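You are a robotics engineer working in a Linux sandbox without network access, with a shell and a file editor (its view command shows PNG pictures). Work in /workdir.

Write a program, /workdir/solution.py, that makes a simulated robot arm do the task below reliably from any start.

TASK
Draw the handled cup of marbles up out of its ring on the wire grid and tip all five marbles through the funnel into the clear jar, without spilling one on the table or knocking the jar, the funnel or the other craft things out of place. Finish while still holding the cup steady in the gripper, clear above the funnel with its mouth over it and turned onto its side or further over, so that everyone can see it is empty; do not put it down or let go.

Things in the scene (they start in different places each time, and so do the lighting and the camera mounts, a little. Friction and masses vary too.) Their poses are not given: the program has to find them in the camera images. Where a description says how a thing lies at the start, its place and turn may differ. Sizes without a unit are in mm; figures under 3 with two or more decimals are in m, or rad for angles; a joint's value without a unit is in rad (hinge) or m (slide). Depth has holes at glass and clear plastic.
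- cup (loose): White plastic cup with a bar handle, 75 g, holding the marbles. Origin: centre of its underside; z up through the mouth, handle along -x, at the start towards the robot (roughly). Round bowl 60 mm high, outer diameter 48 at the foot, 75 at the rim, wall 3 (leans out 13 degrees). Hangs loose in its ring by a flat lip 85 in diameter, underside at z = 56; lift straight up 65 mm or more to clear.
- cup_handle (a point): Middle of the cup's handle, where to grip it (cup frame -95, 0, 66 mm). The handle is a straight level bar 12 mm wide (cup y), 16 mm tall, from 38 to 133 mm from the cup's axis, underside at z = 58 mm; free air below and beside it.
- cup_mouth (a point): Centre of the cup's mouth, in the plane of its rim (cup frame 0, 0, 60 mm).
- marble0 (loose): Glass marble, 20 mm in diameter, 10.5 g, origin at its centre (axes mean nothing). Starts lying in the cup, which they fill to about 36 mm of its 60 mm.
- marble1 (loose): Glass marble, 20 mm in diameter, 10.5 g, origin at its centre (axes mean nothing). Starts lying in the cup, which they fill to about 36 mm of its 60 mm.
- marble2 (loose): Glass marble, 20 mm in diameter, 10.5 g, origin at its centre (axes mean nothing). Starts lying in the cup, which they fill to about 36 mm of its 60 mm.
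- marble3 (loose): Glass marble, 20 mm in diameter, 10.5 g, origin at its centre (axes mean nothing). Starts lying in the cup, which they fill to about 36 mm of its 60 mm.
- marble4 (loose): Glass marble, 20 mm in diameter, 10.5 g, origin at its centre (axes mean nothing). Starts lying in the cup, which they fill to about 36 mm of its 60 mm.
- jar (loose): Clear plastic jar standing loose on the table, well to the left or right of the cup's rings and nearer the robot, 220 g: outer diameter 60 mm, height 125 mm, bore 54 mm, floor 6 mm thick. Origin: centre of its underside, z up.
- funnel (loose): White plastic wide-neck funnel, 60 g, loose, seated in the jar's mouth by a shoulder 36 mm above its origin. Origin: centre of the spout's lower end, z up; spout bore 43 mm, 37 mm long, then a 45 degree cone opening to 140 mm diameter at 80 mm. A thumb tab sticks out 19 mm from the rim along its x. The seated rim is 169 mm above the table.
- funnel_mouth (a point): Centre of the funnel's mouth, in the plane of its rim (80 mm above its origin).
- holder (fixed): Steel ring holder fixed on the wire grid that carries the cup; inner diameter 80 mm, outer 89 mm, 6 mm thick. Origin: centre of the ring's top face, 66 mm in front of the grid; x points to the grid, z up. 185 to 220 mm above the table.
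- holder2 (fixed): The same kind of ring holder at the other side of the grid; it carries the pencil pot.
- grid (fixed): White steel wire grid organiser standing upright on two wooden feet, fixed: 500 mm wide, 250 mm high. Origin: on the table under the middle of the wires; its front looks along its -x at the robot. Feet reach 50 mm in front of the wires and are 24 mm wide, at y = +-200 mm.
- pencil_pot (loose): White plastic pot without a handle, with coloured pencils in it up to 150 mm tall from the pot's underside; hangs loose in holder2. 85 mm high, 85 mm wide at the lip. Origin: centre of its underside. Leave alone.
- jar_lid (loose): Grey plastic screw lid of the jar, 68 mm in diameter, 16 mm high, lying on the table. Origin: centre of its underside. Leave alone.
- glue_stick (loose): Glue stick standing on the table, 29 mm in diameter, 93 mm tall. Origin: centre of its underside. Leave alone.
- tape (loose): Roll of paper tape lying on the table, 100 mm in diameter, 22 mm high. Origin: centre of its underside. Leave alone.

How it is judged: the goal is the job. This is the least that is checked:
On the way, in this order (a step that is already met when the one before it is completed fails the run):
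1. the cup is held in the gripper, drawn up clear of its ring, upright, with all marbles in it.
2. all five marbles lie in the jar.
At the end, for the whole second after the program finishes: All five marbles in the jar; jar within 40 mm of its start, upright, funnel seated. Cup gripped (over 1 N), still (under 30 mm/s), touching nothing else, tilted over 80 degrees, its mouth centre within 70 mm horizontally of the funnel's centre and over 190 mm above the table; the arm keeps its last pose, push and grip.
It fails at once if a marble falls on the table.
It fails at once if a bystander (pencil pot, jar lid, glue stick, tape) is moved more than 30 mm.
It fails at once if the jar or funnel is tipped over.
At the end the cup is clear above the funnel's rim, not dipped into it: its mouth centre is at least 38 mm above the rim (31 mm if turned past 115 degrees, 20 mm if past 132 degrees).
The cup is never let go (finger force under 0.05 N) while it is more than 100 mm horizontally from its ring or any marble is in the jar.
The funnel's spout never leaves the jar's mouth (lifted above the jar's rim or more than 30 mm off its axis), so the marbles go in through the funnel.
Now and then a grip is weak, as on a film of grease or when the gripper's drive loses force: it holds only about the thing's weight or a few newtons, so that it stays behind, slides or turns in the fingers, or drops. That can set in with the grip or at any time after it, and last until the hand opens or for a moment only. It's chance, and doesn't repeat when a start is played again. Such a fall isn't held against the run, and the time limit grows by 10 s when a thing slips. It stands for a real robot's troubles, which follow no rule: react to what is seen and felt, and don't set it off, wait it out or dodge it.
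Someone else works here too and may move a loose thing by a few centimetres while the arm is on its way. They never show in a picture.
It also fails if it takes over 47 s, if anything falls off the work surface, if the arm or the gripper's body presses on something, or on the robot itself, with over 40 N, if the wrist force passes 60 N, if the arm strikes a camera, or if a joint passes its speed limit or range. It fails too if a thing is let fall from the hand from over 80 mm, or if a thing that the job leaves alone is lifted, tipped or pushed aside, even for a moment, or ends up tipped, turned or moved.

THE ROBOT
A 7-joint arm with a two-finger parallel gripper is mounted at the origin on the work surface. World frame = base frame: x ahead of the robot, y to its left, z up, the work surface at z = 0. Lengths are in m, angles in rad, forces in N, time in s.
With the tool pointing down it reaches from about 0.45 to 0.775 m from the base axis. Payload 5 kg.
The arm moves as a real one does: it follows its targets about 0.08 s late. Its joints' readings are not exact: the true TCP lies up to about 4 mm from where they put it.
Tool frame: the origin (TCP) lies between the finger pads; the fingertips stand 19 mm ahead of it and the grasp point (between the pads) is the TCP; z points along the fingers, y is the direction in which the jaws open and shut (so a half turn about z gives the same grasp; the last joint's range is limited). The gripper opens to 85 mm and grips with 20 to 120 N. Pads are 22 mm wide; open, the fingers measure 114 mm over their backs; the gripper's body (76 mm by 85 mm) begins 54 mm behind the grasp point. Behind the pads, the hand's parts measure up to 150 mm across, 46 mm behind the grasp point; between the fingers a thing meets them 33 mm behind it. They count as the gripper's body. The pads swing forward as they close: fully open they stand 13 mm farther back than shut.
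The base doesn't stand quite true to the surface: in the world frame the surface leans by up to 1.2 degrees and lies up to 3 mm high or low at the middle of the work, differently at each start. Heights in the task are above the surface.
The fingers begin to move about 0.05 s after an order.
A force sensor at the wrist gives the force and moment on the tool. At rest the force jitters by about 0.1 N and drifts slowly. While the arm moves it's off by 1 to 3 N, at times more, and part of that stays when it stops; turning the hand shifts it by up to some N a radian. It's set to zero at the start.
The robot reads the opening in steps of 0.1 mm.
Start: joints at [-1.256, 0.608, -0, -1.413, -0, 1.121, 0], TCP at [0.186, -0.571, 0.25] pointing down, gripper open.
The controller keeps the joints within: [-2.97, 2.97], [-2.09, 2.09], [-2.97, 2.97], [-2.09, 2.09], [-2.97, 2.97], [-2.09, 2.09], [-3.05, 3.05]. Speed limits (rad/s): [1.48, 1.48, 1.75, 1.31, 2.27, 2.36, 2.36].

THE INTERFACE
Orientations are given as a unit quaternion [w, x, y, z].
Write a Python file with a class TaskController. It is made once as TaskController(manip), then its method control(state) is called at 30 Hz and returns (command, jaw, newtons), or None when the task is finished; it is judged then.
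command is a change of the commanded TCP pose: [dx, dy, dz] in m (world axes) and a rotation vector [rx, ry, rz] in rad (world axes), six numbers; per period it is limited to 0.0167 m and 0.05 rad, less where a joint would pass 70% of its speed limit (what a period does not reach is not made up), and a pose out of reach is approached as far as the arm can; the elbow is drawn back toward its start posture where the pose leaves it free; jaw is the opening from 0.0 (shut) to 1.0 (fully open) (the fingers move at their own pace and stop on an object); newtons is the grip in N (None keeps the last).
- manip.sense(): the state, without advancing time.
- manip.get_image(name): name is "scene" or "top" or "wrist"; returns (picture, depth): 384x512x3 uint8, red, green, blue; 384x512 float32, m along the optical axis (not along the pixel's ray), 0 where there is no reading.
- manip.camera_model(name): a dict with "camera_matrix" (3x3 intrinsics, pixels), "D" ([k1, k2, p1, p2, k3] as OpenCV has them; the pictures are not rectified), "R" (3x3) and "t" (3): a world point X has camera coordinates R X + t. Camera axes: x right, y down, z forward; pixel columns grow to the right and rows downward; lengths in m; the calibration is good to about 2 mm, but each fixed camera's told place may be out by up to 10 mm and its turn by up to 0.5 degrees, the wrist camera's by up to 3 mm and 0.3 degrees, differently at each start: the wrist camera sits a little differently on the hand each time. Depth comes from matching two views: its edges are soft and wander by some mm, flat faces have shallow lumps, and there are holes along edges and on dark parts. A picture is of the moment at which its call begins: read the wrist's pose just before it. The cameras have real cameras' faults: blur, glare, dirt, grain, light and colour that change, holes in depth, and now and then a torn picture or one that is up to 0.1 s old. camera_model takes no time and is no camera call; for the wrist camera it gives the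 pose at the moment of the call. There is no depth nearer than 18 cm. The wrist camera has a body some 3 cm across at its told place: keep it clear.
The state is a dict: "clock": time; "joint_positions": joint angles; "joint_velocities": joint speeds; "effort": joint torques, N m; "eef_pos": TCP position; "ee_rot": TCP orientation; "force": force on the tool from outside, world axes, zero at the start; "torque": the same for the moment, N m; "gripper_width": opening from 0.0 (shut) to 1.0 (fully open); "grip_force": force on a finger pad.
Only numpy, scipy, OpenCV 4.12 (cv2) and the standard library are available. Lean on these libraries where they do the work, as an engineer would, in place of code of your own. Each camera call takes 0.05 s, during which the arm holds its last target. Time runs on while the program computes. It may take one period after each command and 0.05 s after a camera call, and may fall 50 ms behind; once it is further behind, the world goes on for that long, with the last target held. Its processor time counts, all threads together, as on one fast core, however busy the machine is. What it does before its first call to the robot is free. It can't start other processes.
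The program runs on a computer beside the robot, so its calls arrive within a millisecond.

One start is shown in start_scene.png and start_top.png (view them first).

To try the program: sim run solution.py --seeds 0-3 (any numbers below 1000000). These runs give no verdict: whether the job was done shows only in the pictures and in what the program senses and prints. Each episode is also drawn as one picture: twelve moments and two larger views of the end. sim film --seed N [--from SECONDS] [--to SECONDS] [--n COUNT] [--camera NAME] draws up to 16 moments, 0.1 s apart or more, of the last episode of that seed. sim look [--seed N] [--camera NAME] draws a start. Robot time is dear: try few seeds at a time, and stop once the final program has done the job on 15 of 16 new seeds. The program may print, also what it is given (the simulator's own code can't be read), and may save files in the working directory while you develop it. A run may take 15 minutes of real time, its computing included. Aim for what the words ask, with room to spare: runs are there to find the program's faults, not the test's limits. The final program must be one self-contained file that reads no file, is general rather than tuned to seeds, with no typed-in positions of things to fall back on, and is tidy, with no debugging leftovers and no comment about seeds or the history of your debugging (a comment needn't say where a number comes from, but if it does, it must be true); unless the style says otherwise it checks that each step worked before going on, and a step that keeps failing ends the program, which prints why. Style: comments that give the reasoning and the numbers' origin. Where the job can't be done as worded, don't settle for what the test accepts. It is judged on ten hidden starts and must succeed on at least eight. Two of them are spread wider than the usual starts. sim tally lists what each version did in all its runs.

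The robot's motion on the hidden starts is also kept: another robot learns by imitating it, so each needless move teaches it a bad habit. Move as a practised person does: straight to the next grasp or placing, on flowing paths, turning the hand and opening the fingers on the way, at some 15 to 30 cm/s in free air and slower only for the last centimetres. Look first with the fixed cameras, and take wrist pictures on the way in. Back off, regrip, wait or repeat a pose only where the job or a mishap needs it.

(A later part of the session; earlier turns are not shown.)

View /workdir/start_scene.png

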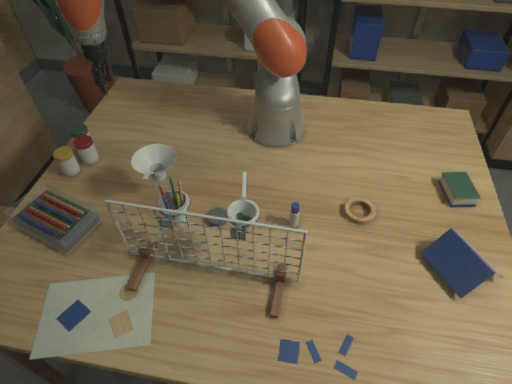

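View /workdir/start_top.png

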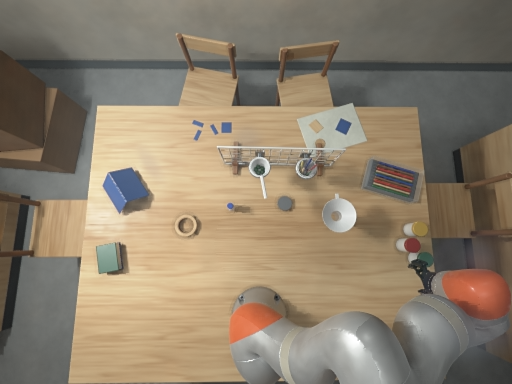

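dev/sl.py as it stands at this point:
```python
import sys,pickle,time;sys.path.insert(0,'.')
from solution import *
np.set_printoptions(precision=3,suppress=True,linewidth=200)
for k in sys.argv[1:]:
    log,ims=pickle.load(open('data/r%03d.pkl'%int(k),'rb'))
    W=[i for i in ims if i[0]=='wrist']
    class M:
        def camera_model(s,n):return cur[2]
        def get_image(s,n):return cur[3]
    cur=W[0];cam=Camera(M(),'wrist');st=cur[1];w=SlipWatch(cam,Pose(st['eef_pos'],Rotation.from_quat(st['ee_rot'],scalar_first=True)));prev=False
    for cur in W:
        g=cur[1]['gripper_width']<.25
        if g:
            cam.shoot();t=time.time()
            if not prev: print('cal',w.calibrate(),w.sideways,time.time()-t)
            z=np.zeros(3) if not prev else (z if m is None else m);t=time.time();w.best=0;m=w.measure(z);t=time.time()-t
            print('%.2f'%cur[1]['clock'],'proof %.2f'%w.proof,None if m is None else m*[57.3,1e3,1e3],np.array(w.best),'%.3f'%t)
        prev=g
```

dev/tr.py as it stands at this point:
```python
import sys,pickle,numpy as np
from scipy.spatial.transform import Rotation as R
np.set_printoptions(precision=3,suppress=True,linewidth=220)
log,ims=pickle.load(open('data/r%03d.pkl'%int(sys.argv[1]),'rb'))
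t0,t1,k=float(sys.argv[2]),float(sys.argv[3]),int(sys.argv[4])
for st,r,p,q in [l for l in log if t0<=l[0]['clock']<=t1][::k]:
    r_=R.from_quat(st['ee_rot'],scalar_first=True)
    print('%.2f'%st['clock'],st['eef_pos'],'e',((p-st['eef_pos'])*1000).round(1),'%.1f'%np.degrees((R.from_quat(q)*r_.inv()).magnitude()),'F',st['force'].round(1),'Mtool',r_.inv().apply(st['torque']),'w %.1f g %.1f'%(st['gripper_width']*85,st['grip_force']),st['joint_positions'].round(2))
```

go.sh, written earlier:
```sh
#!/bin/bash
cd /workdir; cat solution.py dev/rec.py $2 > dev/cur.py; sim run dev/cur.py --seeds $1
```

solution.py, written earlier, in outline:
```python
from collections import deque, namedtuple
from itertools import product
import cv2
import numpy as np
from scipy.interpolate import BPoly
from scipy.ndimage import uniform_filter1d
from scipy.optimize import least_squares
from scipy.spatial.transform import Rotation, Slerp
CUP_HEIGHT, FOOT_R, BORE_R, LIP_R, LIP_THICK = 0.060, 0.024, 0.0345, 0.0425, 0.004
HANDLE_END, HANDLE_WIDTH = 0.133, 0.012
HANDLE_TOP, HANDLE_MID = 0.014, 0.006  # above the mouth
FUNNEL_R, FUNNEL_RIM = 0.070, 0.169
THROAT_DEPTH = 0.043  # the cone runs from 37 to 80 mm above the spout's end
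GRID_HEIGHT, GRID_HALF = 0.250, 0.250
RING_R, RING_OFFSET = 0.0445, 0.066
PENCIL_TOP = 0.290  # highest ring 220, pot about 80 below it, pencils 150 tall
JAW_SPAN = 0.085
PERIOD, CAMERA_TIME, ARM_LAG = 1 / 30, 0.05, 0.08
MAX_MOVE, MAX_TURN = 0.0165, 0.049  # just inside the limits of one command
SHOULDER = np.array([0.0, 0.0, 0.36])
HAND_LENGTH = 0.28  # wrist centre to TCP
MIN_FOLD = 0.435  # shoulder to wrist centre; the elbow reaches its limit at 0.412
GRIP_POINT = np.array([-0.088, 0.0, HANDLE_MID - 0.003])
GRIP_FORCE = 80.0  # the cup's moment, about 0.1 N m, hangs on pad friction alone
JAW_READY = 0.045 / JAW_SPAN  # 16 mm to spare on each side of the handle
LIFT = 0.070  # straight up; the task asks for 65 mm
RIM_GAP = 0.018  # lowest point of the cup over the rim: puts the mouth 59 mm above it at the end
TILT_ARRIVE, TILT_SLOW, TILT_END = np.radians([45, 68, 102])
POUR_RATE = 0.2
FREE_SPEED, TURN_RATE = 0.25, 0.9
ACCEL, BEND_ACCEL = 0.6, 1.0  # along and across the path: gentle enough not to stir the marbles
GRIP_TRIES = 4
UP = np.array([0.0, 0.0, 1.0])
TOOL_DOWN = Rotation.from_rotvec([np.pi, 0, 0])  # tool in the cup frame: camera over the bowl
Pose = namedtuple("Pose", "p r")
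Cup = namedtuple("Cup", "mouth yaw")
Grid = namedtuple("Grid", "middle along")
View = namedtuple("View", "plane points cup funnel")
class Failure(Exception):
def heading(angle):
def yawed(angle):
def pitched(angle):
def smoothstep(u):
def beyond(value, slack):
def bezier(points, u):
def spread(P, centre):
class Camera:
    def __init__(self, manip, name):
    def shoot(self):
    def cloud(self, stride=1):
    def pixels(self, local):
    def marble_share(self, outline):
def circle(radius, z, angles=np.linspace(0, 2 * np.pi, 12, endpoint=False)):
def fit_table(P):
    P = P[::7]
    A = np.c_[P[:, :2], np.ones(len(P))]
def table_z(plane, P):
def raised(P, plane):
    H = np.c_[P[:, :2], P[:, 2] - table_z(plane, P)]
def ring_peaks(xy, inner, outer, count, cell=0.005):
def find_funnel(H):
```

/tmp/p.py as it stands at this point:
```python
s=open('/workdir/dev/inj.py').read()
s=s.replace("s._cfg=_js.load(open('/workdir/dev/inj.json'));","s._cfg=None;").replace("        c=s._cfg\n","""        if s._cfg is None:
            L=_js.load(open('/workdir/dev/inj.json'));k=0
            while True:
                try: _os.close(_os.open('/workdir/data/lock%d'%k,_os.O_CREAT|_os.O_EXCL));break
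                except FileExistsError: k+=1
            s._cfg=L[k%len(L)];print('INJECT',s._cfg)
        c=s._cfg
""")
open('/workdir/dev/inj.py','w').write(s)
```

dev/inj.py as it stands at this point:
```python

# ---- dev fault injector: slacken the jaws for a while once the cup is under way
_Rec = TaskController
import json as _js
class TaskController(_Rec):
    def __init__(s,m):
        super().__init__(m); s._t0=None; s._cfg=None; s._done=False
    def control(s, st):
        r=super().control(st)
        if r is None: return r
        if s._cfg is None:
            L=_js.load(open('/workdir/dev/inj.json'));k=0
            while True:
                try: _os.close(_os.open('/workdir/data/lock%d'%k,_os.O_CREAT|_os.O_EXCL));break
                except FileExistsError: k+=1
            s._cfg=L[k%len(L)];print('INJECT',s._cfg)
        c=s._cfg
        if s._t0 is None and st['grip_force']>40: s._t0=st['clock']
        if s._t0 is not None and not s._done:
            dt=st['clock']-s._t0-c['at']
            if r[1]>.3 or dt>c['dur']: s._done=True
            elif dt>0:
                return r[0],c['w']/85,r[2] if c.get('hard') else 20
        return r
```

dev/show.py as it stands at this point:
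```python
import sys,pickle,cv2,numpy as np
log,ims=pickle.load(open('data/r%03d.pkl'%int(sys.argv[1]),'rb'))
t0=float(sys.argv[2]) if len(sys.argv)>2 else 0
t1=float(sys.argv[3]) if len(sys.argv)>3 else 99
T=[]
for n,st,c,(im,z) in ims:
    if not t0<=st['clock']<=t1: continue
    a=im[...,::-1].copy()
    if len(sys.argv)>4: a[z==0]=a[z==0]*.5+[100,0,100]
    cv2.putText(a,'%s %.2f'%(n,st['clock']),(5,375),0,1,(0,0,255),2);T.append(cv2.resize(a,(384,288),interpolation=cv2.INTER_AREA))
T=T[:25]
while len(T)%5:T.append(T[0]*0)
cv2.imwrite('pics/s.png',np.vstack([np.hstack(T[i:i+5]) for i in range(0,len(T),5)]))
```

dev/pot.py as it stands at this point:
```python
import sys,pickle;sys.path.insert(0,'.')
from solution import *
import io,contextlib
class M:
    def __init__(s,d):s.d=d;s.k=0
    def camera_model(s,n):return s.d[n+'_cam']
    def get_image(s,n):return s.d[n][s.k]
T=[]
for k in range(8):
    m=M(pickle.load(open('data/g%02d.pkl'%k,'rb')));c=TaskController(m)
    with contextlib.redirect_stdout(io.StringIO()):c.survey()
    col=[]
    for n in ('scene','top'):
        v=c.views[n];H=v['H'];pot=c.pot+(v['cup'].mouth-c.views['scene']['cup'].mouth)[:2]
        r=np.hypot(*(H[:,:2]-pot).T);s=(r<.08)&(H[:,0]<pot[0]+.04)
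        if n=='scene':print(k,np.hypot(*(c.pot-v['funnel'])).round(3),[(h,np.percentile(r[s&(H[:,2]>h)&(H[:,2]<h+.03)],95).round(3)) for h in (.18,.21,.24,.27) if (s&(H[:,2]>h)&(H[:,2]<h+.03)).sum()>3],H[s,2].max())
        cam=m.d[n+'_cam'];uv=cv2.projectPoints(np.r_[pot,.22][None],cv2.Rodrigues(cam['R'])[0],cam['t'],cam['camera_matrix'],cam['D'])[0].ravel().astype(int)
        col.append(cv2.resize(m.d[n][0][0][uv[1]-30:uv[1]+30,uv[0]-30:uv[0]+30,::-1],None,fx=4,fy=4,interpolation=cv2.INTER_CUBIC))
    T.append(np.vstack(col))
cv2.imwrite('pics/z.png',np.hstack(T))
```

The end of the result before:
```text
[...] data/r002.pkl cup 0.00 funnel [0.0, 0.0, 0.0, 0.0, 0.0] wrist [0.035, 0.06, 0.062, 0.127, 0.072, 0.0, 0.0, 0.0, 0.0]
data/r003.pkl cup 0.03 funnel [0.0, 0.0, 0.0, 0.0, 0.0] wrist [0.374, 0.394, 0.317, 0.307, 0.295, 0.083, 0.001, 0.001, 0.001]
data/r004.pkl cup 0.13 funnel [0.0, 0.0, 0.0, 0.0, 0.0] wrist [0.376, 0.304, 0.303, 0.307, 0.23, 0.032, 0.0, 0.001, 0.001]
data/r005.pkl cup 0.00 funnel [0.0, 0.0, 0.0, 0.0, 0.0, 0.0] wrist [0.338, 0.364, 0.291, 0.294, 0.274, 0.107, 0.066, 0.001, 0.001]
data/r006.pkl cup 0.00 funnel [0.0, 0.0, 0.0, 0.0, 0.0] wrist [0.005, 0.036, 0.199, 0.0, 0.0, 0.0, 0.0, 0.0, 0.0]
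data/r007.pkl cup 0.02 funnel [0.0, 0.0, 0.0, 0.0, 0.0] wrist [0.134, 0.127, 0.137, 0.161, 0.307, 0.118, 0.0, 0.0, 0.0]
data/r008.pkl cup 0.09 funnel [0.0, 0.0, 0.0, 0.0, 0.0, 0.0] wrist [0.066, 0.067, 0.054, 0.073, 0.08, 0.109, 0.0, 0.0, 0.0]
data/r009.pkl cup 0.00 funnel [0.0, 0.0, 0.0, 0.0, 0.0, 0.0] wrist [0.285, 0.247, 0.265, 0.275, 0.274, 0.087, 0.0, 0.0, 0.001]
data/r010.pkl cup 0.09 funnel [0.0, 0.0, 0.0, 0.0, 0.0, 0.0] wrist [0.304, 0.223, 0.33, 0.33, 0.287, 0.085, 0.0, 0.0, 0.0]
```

```bash
cd /workdir; cat >> dev/inj.py <<'E'

_Inj = TaskController
class TaskController(_Inj):
    _n=0
    def survey(s):
        cup = yield from super().survey()
        if s._fake():
            s.views=tuple(v._replace(funnel=v.funnel+[.028,-.025]) for v in s.views)
        return cup
    def _fake(s): return True
    def check_funnel(s):
        s._n+=1
        if s._n>s._cfg.get('skip',0): super().check_funnel()
    def control(s,st):
        r=super().control(st)
        if r is not None and s._cfg.get('film') and s.pose.r.apply(UP)[2]>-.3 and s.pose.r.apply(UP)[2]<.05:
            s._k=getattr(s,'_k',0)+1
            if s._k%3==0: s.funnel_blocked()
        return r
E
python - <<'E'
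s=open('/workdir/dev/inj.py').read()
s=s.replace("        r=super().control(st)\n        if r is None: return r\n        if s._cfg is None:","        if s._cfg is None:").replace("        c=s._cfg\n","        c=s._cfg\n        r=super().control(st)\n        if r is None: return r\n")
open('/workdir/dev/inj.py','w').write(s)
E
rm -f data/lock*
echo '[{"at":99,"dur":30,"w":11.9,"skip":1,"film":1},{"at":1.3,"dur":30,"w":11.9,"film":1},{"at":0.65,"dur":0.3,"w":20},{"at":0.85,"dur":0.15,"w":11.9}]' > dev/inj.json; dev/go.sh 10-13 dev/inj.py | grep -v "^    wrist" | awk '/throat/{printf "%.2f ",$2;next}1'
```

```text
seed 10: ran (17.28 s, 0.3 s of it while the program computed)
  peaks (forces smoothed over 0.04 s; joint_speed as a share of its limit): {'wrist_N': 6.19, 'joint_speed': 0.61}
  printed:
    INJECT {'at': 0.85, 'dur': 0.15, 'w': 11.9}
    found [(True, True), (True, True)]
    funnel 4.29 [-0.0272  0.0255]
    plan [0.4465 0.297  0.1732] [60.     0.1    0.     0.019  0.036  0.025  0.438] 7.2
    bias 0.00175 [-0.3105 -0.1152  1.9243] 0.010866861826697893
    The grip did not hold; letting the ring take the cup again.
    funnel 7.96 [-0.0285  0.0261]
    plan [0.4492 0.2972 0.1733] [60.     0.1    0.     0.017  0.037  0.025  0.439] 7.4
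    bias 0.0014999999999999998 [-0.5915 -0.0416  0.5492] 0.01076135831381733
    funnel 11.19 [-0.0276  0.0252]
    funnel 12.38 [-0.0295  0.0235]
0.00     lost [ 0.     -0.0014  0.      0.0083  0.      0.    ] loads 0.082 0.105 proof 0.00
    Done: the cup is empty and the funnel is clear.
    rec 13
seed 11: ran (13.52 s, 0.22 s of it while the program computed)
  peaks (forces smoothed over 0.04 s; joint_speed as a share of its limit): {'wrist_N': 4.78, 'joint_speed': 0.56}
  printed:
    INJECT {'at': 99, 'dur': 30, 'w': 11.9, 'skip': 1, 'film': 1}
    found [(True, True), (True, True)]
    plan [0.5594 0.1471 0.1623] [60.     0.     0.     0.02   0.129  0.024  0.534] 6.1
    bias -0.0005000000000000001 [-0.3997 -0.1587  2.3146] 0.010866861826697893
    funnel 6.65 [-0.0274  0.0263]
    funnel 7.7 [-0.0284  0.0254]
0.00 0.00 0.00 0.04 0.00 0.01 0.01 0.01 0.00 0.02 0.00 0.00 0.00 0.00 0.00 0.00 0.00     lost 0 loads 0.076 0.091 proof 0.00
    Done: the cup is empty and the funnel is clear.
    rec 11
seed 12: ran (17.7 s, 0.25 s of it while the program computed)
  peaks (forces smoothed over 0.04 s; joint_speed as a share of its limit): {'wrist_N': 11.82, 'joint_speed': 0.61}
  printed:
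    INJECT {'at': 0.65, 'dur': 0.3, 'w': 20}
    found [(True, True), (True, True)]
    funnel 4.63 [-0.0303  0.0245]
    plan [0.3757 0.2853 0.1651] [60.     0.     0.     0.018  0.034  0.026  0.436] 6.9
    bias 0.0 [-1.0863  0.311   2.7357] 0.01065585480093677
    The grip did not hold; letting the ring take the cup again.
    funnel 9.05 [-0.0315  0.0251]
    plan [0.3731 0.2865 0.165 ] [60.     0.     0.     0.019  0.035  0.026  0.435] 6.7
    bias 0.0 [-0.8124  0.0773  2.8156] 0.01065585480093677
    funnel 11.63 [-0.0309  0.0261]
    funnel 12.72 [-0.0297  0.0245]
0.00     lost [ 0.0013 -0.0023  0.      0.02    0.0062 -0.003 ] loads 0.037 0.112 proof 0.00
    Done: the cup is empty and the funnel is clear.
    rec 14
seed 13: ran (15.25 s, 0.4 s of it while the program computed)
  peaks (forces smoothed over 0.04 s; joint_speed as a share of its limit): {'wrist_N': 5.33, 'joint_speed': 0.69}
  printed:
    INJECT {'at': 1.3, 'dur': 30, 'w': 11.9, 'film': 1}
    found [(True, True), (True, True)]
    funnel 4.08 [-0.0276  0.0257]
    plan [0.5312 0.3717 0.1705] [60.     0.16   0.     0.018  0.042  0.024  0.453] 7.6
    bias -0.0014999999999999998 [-0.0901 -0.2813  2.4359] 0.01076135831381733
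    The cup has slipped: it is turned 12 degrees in the fingers.
    5.82 [0.2094 0.     0.    ] 0.5 (np.float64(2.0), np.float64(1.2287878787878788))
    funnel 8.09 [-0.0276  0.0257]
    funnel 9.11 [-0.028   0.0256]
0.00 0.00     The cup has slipped: it is turned 18 degrees in the fingers.
    11.21 [ 0.3142 -0.002   0.    ] 0.5333333333333333 (np.float64(0.6402857142857143), np.float64(-0.015277777777777798))
0.00     The cup has slipped: it is turned 39 degrees in the fingers.
    11.41 [0.6807 0.002  0.016 ] 0.6 (np.float64(0.6993939393939393), np.float64(0.18809523809523807))
0.00 0.00 0.00 0.00 0.00 0.00 0.00 0.00 0.00 0.00     lost [-0.0026 -0.006  -0.0015  0.0422  0.0233 -0.    ] loads 0.073 0.089 proof 1.00
    Done: the cup is empty and the funnel is clear.
    rec 12
seed 10 drawn, picture: /workdir/pics/film_26_10.png
seed 11 drawn, picture: /workdir/pics/film_26_11.png
seed 12 drawn, picture: /workdir/pics/film_26_12.png
seed 13 drawn, picture: /workdir/pics/film_26_13.png
4 run
```

```bash
cd /workdir; cat > dev/fz.py <<'E'
import sys,pickle;sys.path.insert(0,'.')
from solution import *
T=[]
for k in sys.argv[1:]:
    log,ims=pickle.load(open('data/r%03d.pkl'%int(k),'rb'));S=[i for i in ims if i[0]=='scene']
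    class N:
        def camera_model(s,n):return cur[2]
        def get_image(s,n):return cur[3]
    cur=S[0];c=Camera(N(),'scene');c.shoot();P=c.cloud();pl=fit_table(P);xy=find_funnel(raised(P,pl))
    u,v=c.pixels(np.r_[xy,.12]@c.model['R'].T+c.model['t'])
    for cur in S[-16:]:
        a=cv2.resize(cur[3][0][v-50:v+50,u-40:u+40,::-1],None,fx=3,fy=3,interpolation=cv2.INTER_CUBIC);a=cv2.convertScaleAbs(a,alpha=1.4);cv2.putText(a,'%.2f'%cur[1]['clock'],(5,20),0,.7,(0,0,255),2);T.append(a)
cv2.imwrite('pics/z.png',np.vstack([np.hstack(T[i:i+8]) for i in range(0,len(T),8)]))
E
python dev/fz.py 11 12; python dev/show.py 12 5.2; python dev/sl.py 12 | paste - -
```

View /workdir/pics/z.png

View /workdir/pics/film_26_13.png

```text
cal True -0.0014999999999999998 0.0005574226379394531	4.33 proof 0.00 None 0 0.000
5.05 proof 0.00 None 0 0.000	5.60 proof 0.00 None 0 0.000
5.82 proof 0.50 [12.001  0.     0.   ] [2.    1.229] 0.033	6.01 proof 1.00 None [-0.263 -0.746] 0.011
6.22 proof 1.00 None [-0.481 -0.587] 0.011	6.67 proof 1.00 None [ 0.008 -0.644] 0.010
7.26 proof 1.00 None [-0.386 -0.8  ] 0.011	7.81 proof 1.00 None [-0.232 -0.704] 0.011
8.34 proof 1.00 None [-0.407 -0.754] 0.011	8.89 proof 0.80 None [ 0.144 -0.378] 0.012
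9.46 proof 0.60 None [ 0.407 -0.444] 0.011	10.01 proof 0.53 None [ 0.302 -0.389] 0.010
10.56 proof 0.53 None [ 0.436 -0.125] 0.013	11.21 proof 0.53 [18.001 -2.     0.   ] [ 0.64  -0.015] 0.012
11.41 proof 0.60 [39.003  2.    16.   ] [0.7   0.188] 0.011	11.61 proof 0.17 None [0.717 0.421] 0.011
11.81 proof 0.17 None [ 0.533 -0.29 ] 0.011	12.38 proof 0.13 None [ 0.325 -0.381] 0.013
13.72 proof 0.93 None [ 0.446 -0.18 ] 0.011
```

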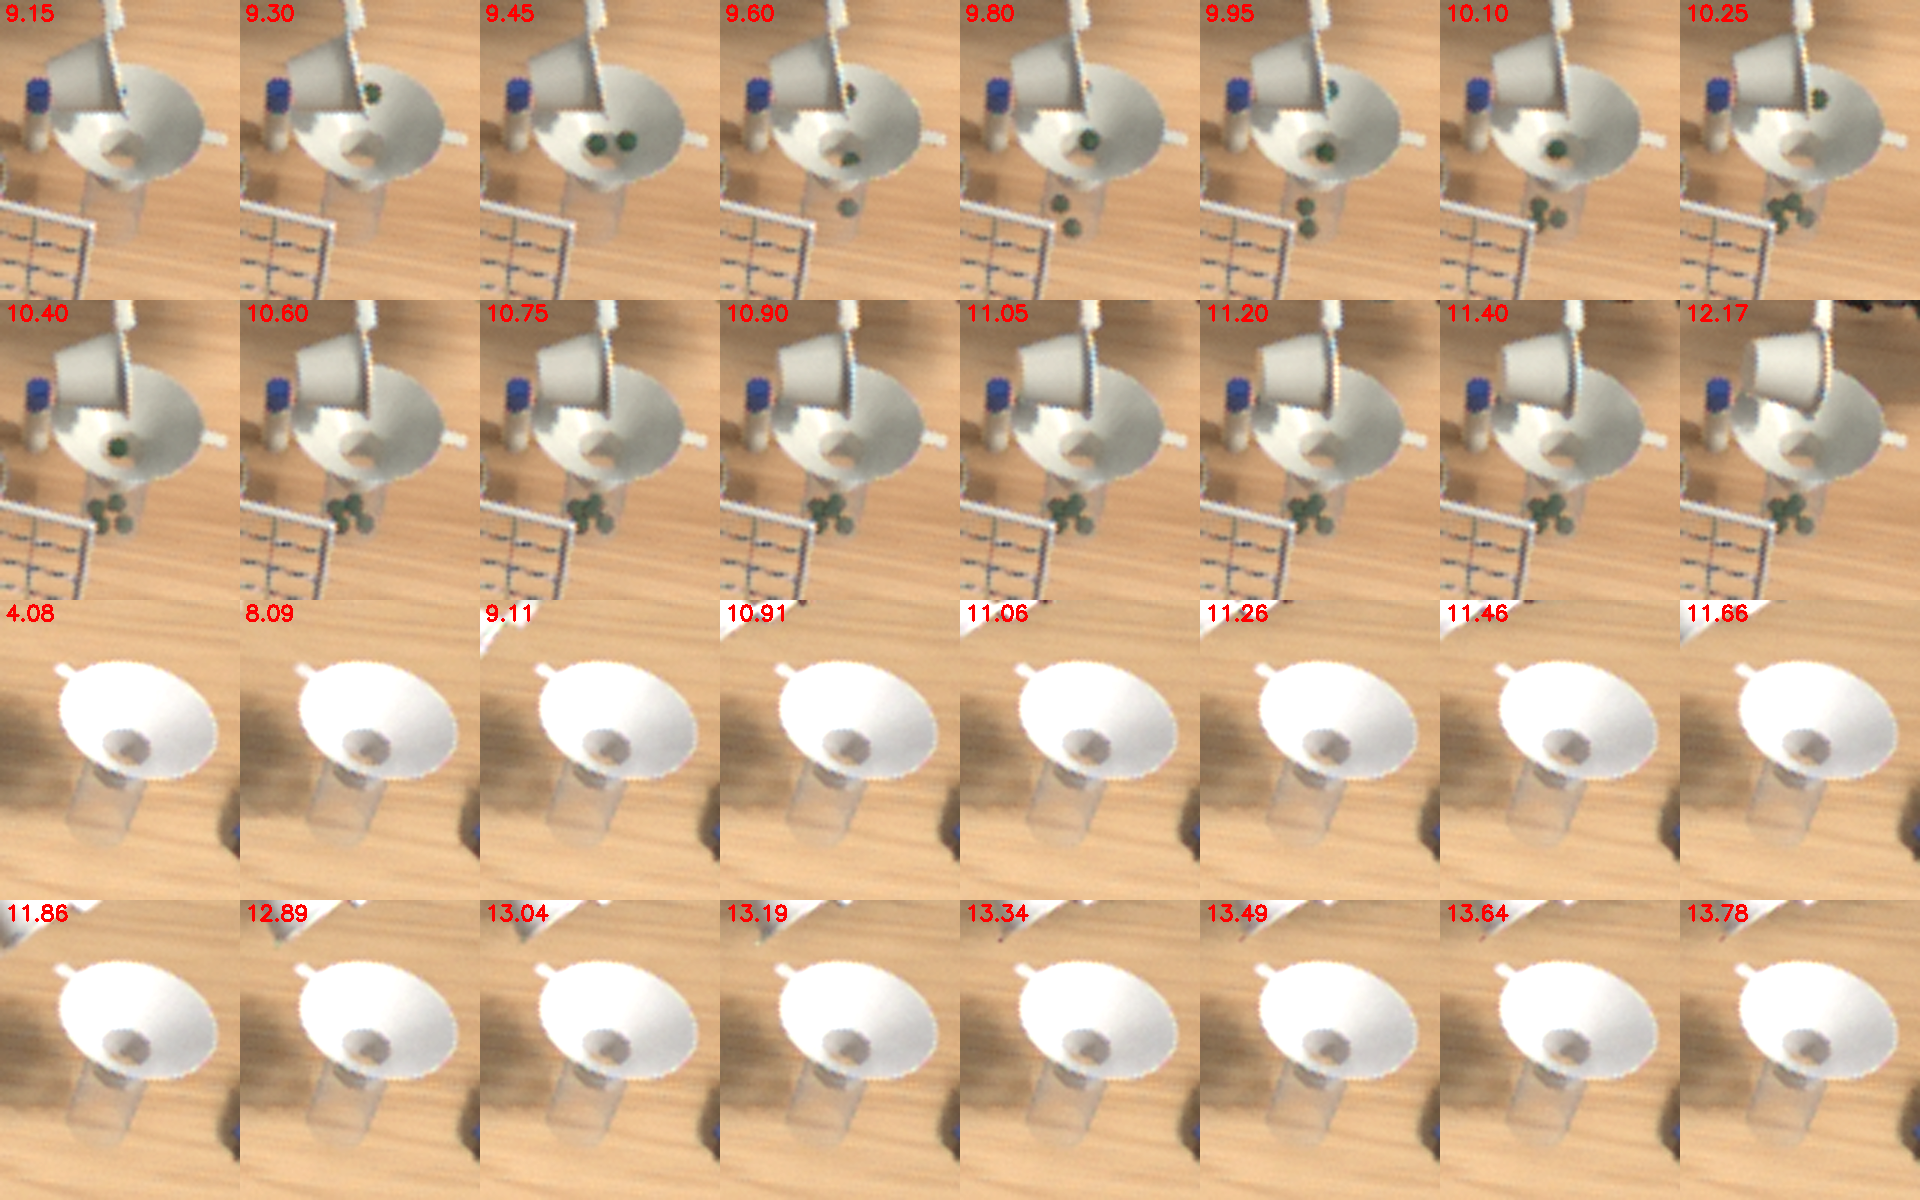

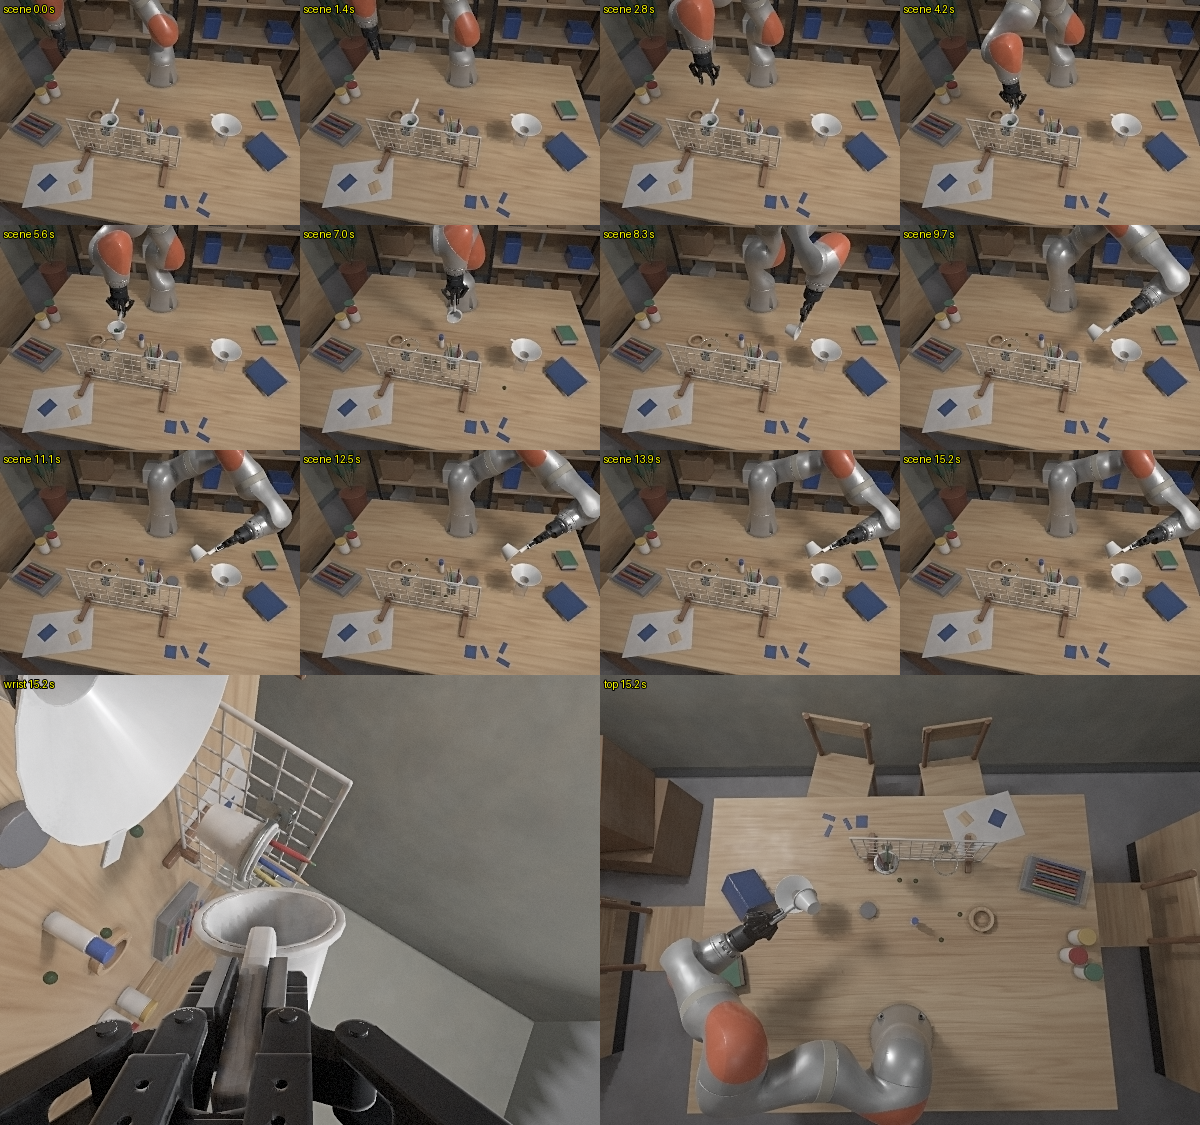

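```bash
cd /workdir; python dev/tr.py 12 5.4 6.4 1 | cut -c1-125; cat > dev/ends.py <<'E'
import sys,pickle;sys.path.insert(0,'.')
from solution import *
T=[]
for k in range(int(sys.argv[1]),int(sys.argv[2])+1):
    log,ims=pickle.load(open('data/r%03d.pkl'%k,'rb'));S=[i for i in ims if i[0]=='scene']
    class N:
        def camera_model(s,n):return cur[2]
        def get_image(s,n):return cur[3]
    cur=S[0];c=Camera(N(),'scene');c.shoot();P=c.cloud();pl=fit_table(P);xy=find_funnel(raised(P,pl))
    u,v=c.pixels(np.r_[xy,.11]@c.model['R'].T+c.model['t']);cur=S[-1]
    a=cv2.resize(cur[3][0][v-48:v+48,u-40:u+40,::-1],None,fx=4,fy=4,interpolation=cv2.INTER_CUBIC);a=cv2.convertScaleAbs(a,alpha=1.3);cv2.putText(a,'rec %d'%k,(5,20),0,.7,(0,0,255),2);T.append(a)
while len(T)%5:T.append(T[0]*0)
cv2.imwrite('pics/z.png',np.vstack([np.hstack(T[i:i+5]) for i in range(0,len(T),5)]))
E
python dev/ends.py 0 14
```

View /workdir/pics/z.png

View /workdir/pics/s.png

```text
5.40 [ 0.529 -0.153  0.29 ] e [-12.6  12.1   3.8] 0.5 F [ 0.6 -1.4 -0.9] Mtool [-0.048 -0.062 -0.003] w 10.8 g 78.4 [-0.38  0
5.43 [ 0.526 -0.149  0.292] e [-13.   12.6   3.2] 0.7 F [ 0.  -0.3 -0.8] Mtool [-0.042 -0.062 -0.009] w 10.8 g 78.4 [-0.37  0
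5.47 [ 0.522 -0.146  0.293] e [-13.3  13.1   2.7] 0.8 F [ 0.4  0.4 -1. ] Mtool [-0.021 -0.09   0.006] w 10.8 g 78.4 [-0.37  0
5.50 [ 0.518 -0.142  0.294] e [-13.5  13.5   2.3] 0.9 F [ 0.2 -0.3 -0.5] Mtool [-0.039 -0.081  0.   ] w 10.8 g 78.4 [-0.37  0
5.53 [ 0.514 -0.138  0.295] e [-13.7  13.9   2. ] 1.1 F [ 0.4 -0.5 -0.4] Mtool [-0.024 -0.093  0.008] w 10.8 g 78.4 [-0.36  0
5.57 [ 0.51  -0.134  0.295] e [-17.1  17.7   1.9] 1.6 F [ 0.6 -0.5 -0.9] Mtool [-0.023 -0.075 -0.014] w 10.8 g 78.4 [-0.36  0
5.60 [ 0.506 -0.129  0.296] e [-20.6  21.7   1.8] 2.2 F [ 2.5 -2.1 -1.1] Mtool [-0.149  0.056  0.023] w 10.8 g 78.4 [-0.35  0
5.68 [ 0.495 -0.118  0.297] e [-14.6  15.7   0.8] 1.8 F [ 1.6 -1.5 -1.7] Mtool [-0.069  0.014 -0.001] w 10.8 g 78.4 [-0.34  0
5.72 [ 0.492 -0.114  0.297] e [-15.4  17.    0.7] 2.1 F [ 2.1 -2.8 -1.5] Mtool [-0.163  0.026  0.007] w 11.6 g 25.4 [-0.34  0
5.75 [ 0.487 -0.109  0.298] e [-14.9  16.7   0.5] 2.2 F [ 1.1 -1.5 -1.8] Mtool [-0.161  0.017  0.04 ] w 11.9 g 4.3 [-0.34  0.
5.78 [ 0.482 -0.104  0.298] e [-15.9  18.3   0.4] 2.6 F [ 0.9  1.  -1.3] Mtool [ 0.121 -0.023 -0.043] w 11.9 g 3.1 [-0.33  0.
5.82 [ 0.478 -0.099  0.298] e [-16.3  19.1   1.3] 2.9 F [ 0.8 -0.6 -0.9] Mtool [-0.129  0.086  0.019] w 11.9 g 2.4 [-0.33  0.
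5.97 [ 0.467 -0.086  0.298] e [-8.1 10.1  2.7] 1.7 F [ 2.4 -2.7 -2.1] Mtool [-0.112  0.041  0.01 ] w 11.9 g 2.1 [-0.31  0.29 
6.01 [ 0.465 -0.084  0.298] e [-9.  11.7  4.3] 2.0 F [ 1.8 -3.2 -2.4] Mtool [-0.253 -0.051 -0.009] w 11.9 g 2.2 [-0.31  0.29 
6.09 [ 0.46  -0.077  0.3  ] e [-4.4  6.1  4.3] 1.1 F [-0.1  0.  -1.5] Mtool [-0.019 -0.145 -0.003] w 11.9 g 2.2 [-0.31  0.27 
6.12 [ 0.458 -0.076  0.301] e [-3.4  5.2  5.2] 0.9 F [-0.1 -0.2 -2.3] Mtool [-0.036 -0.016 -0.01 ] w 11.9 g 2.2 [-0.3   0.27 
6.16 [ 0.457 -0.074  0.303] e [-2.3  3.9  5.5] 0.7 F [ 0.1  0.4 -1.9] Mtool [ 0.051 -0.05  -0.001] w 11.9 g 2.1 [-0.3   0.26 
6.19 [ 0.456 -0.072  0.304] e [-1.6  3.2  5.3] 0.6 F [-0.4  0.8 -1.3] Mtool [ 0.044 -0.035  0.003] w 11.9 g 2.1 [-0.3   0.26 
6.22 [ 0.455 -0.071  0.306] e [-1.2  2.7  4.8] 0.5 F [ 0.   0.4 -0.5] Mtool [ 0.029 -0.003 -0.024] w 11.9 g 2.1 [-0.3   0.25 
6.31 [ 0.454 -0.069  0.309] e [-0.4  1.2  2.8] 0.2 F [ 0.5  0.  -0.9] Mtool [-0.015  0.034 -0.012] w 11.9 g 2.1 [-0.29  0.25 
6.34 [ 0.454 -0.069  0.31 ] e [-0.7  1.7  2.9] 0.3 F [ 0.5 -0.  -1.3] Mtool [-0.013  0.036 -0.01 ] w 11.9 g 2.1 [-0.29  0.25 
6.38 [ 0.454 -0.069  0.31 ] e [-1.7  3.   2.7] 0.5 F [ 0.7 -0.6 -0.9] Mtool [-0.03   0.039 -0.016] w 11.9 g 2.1 [-0.29  0.24
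```

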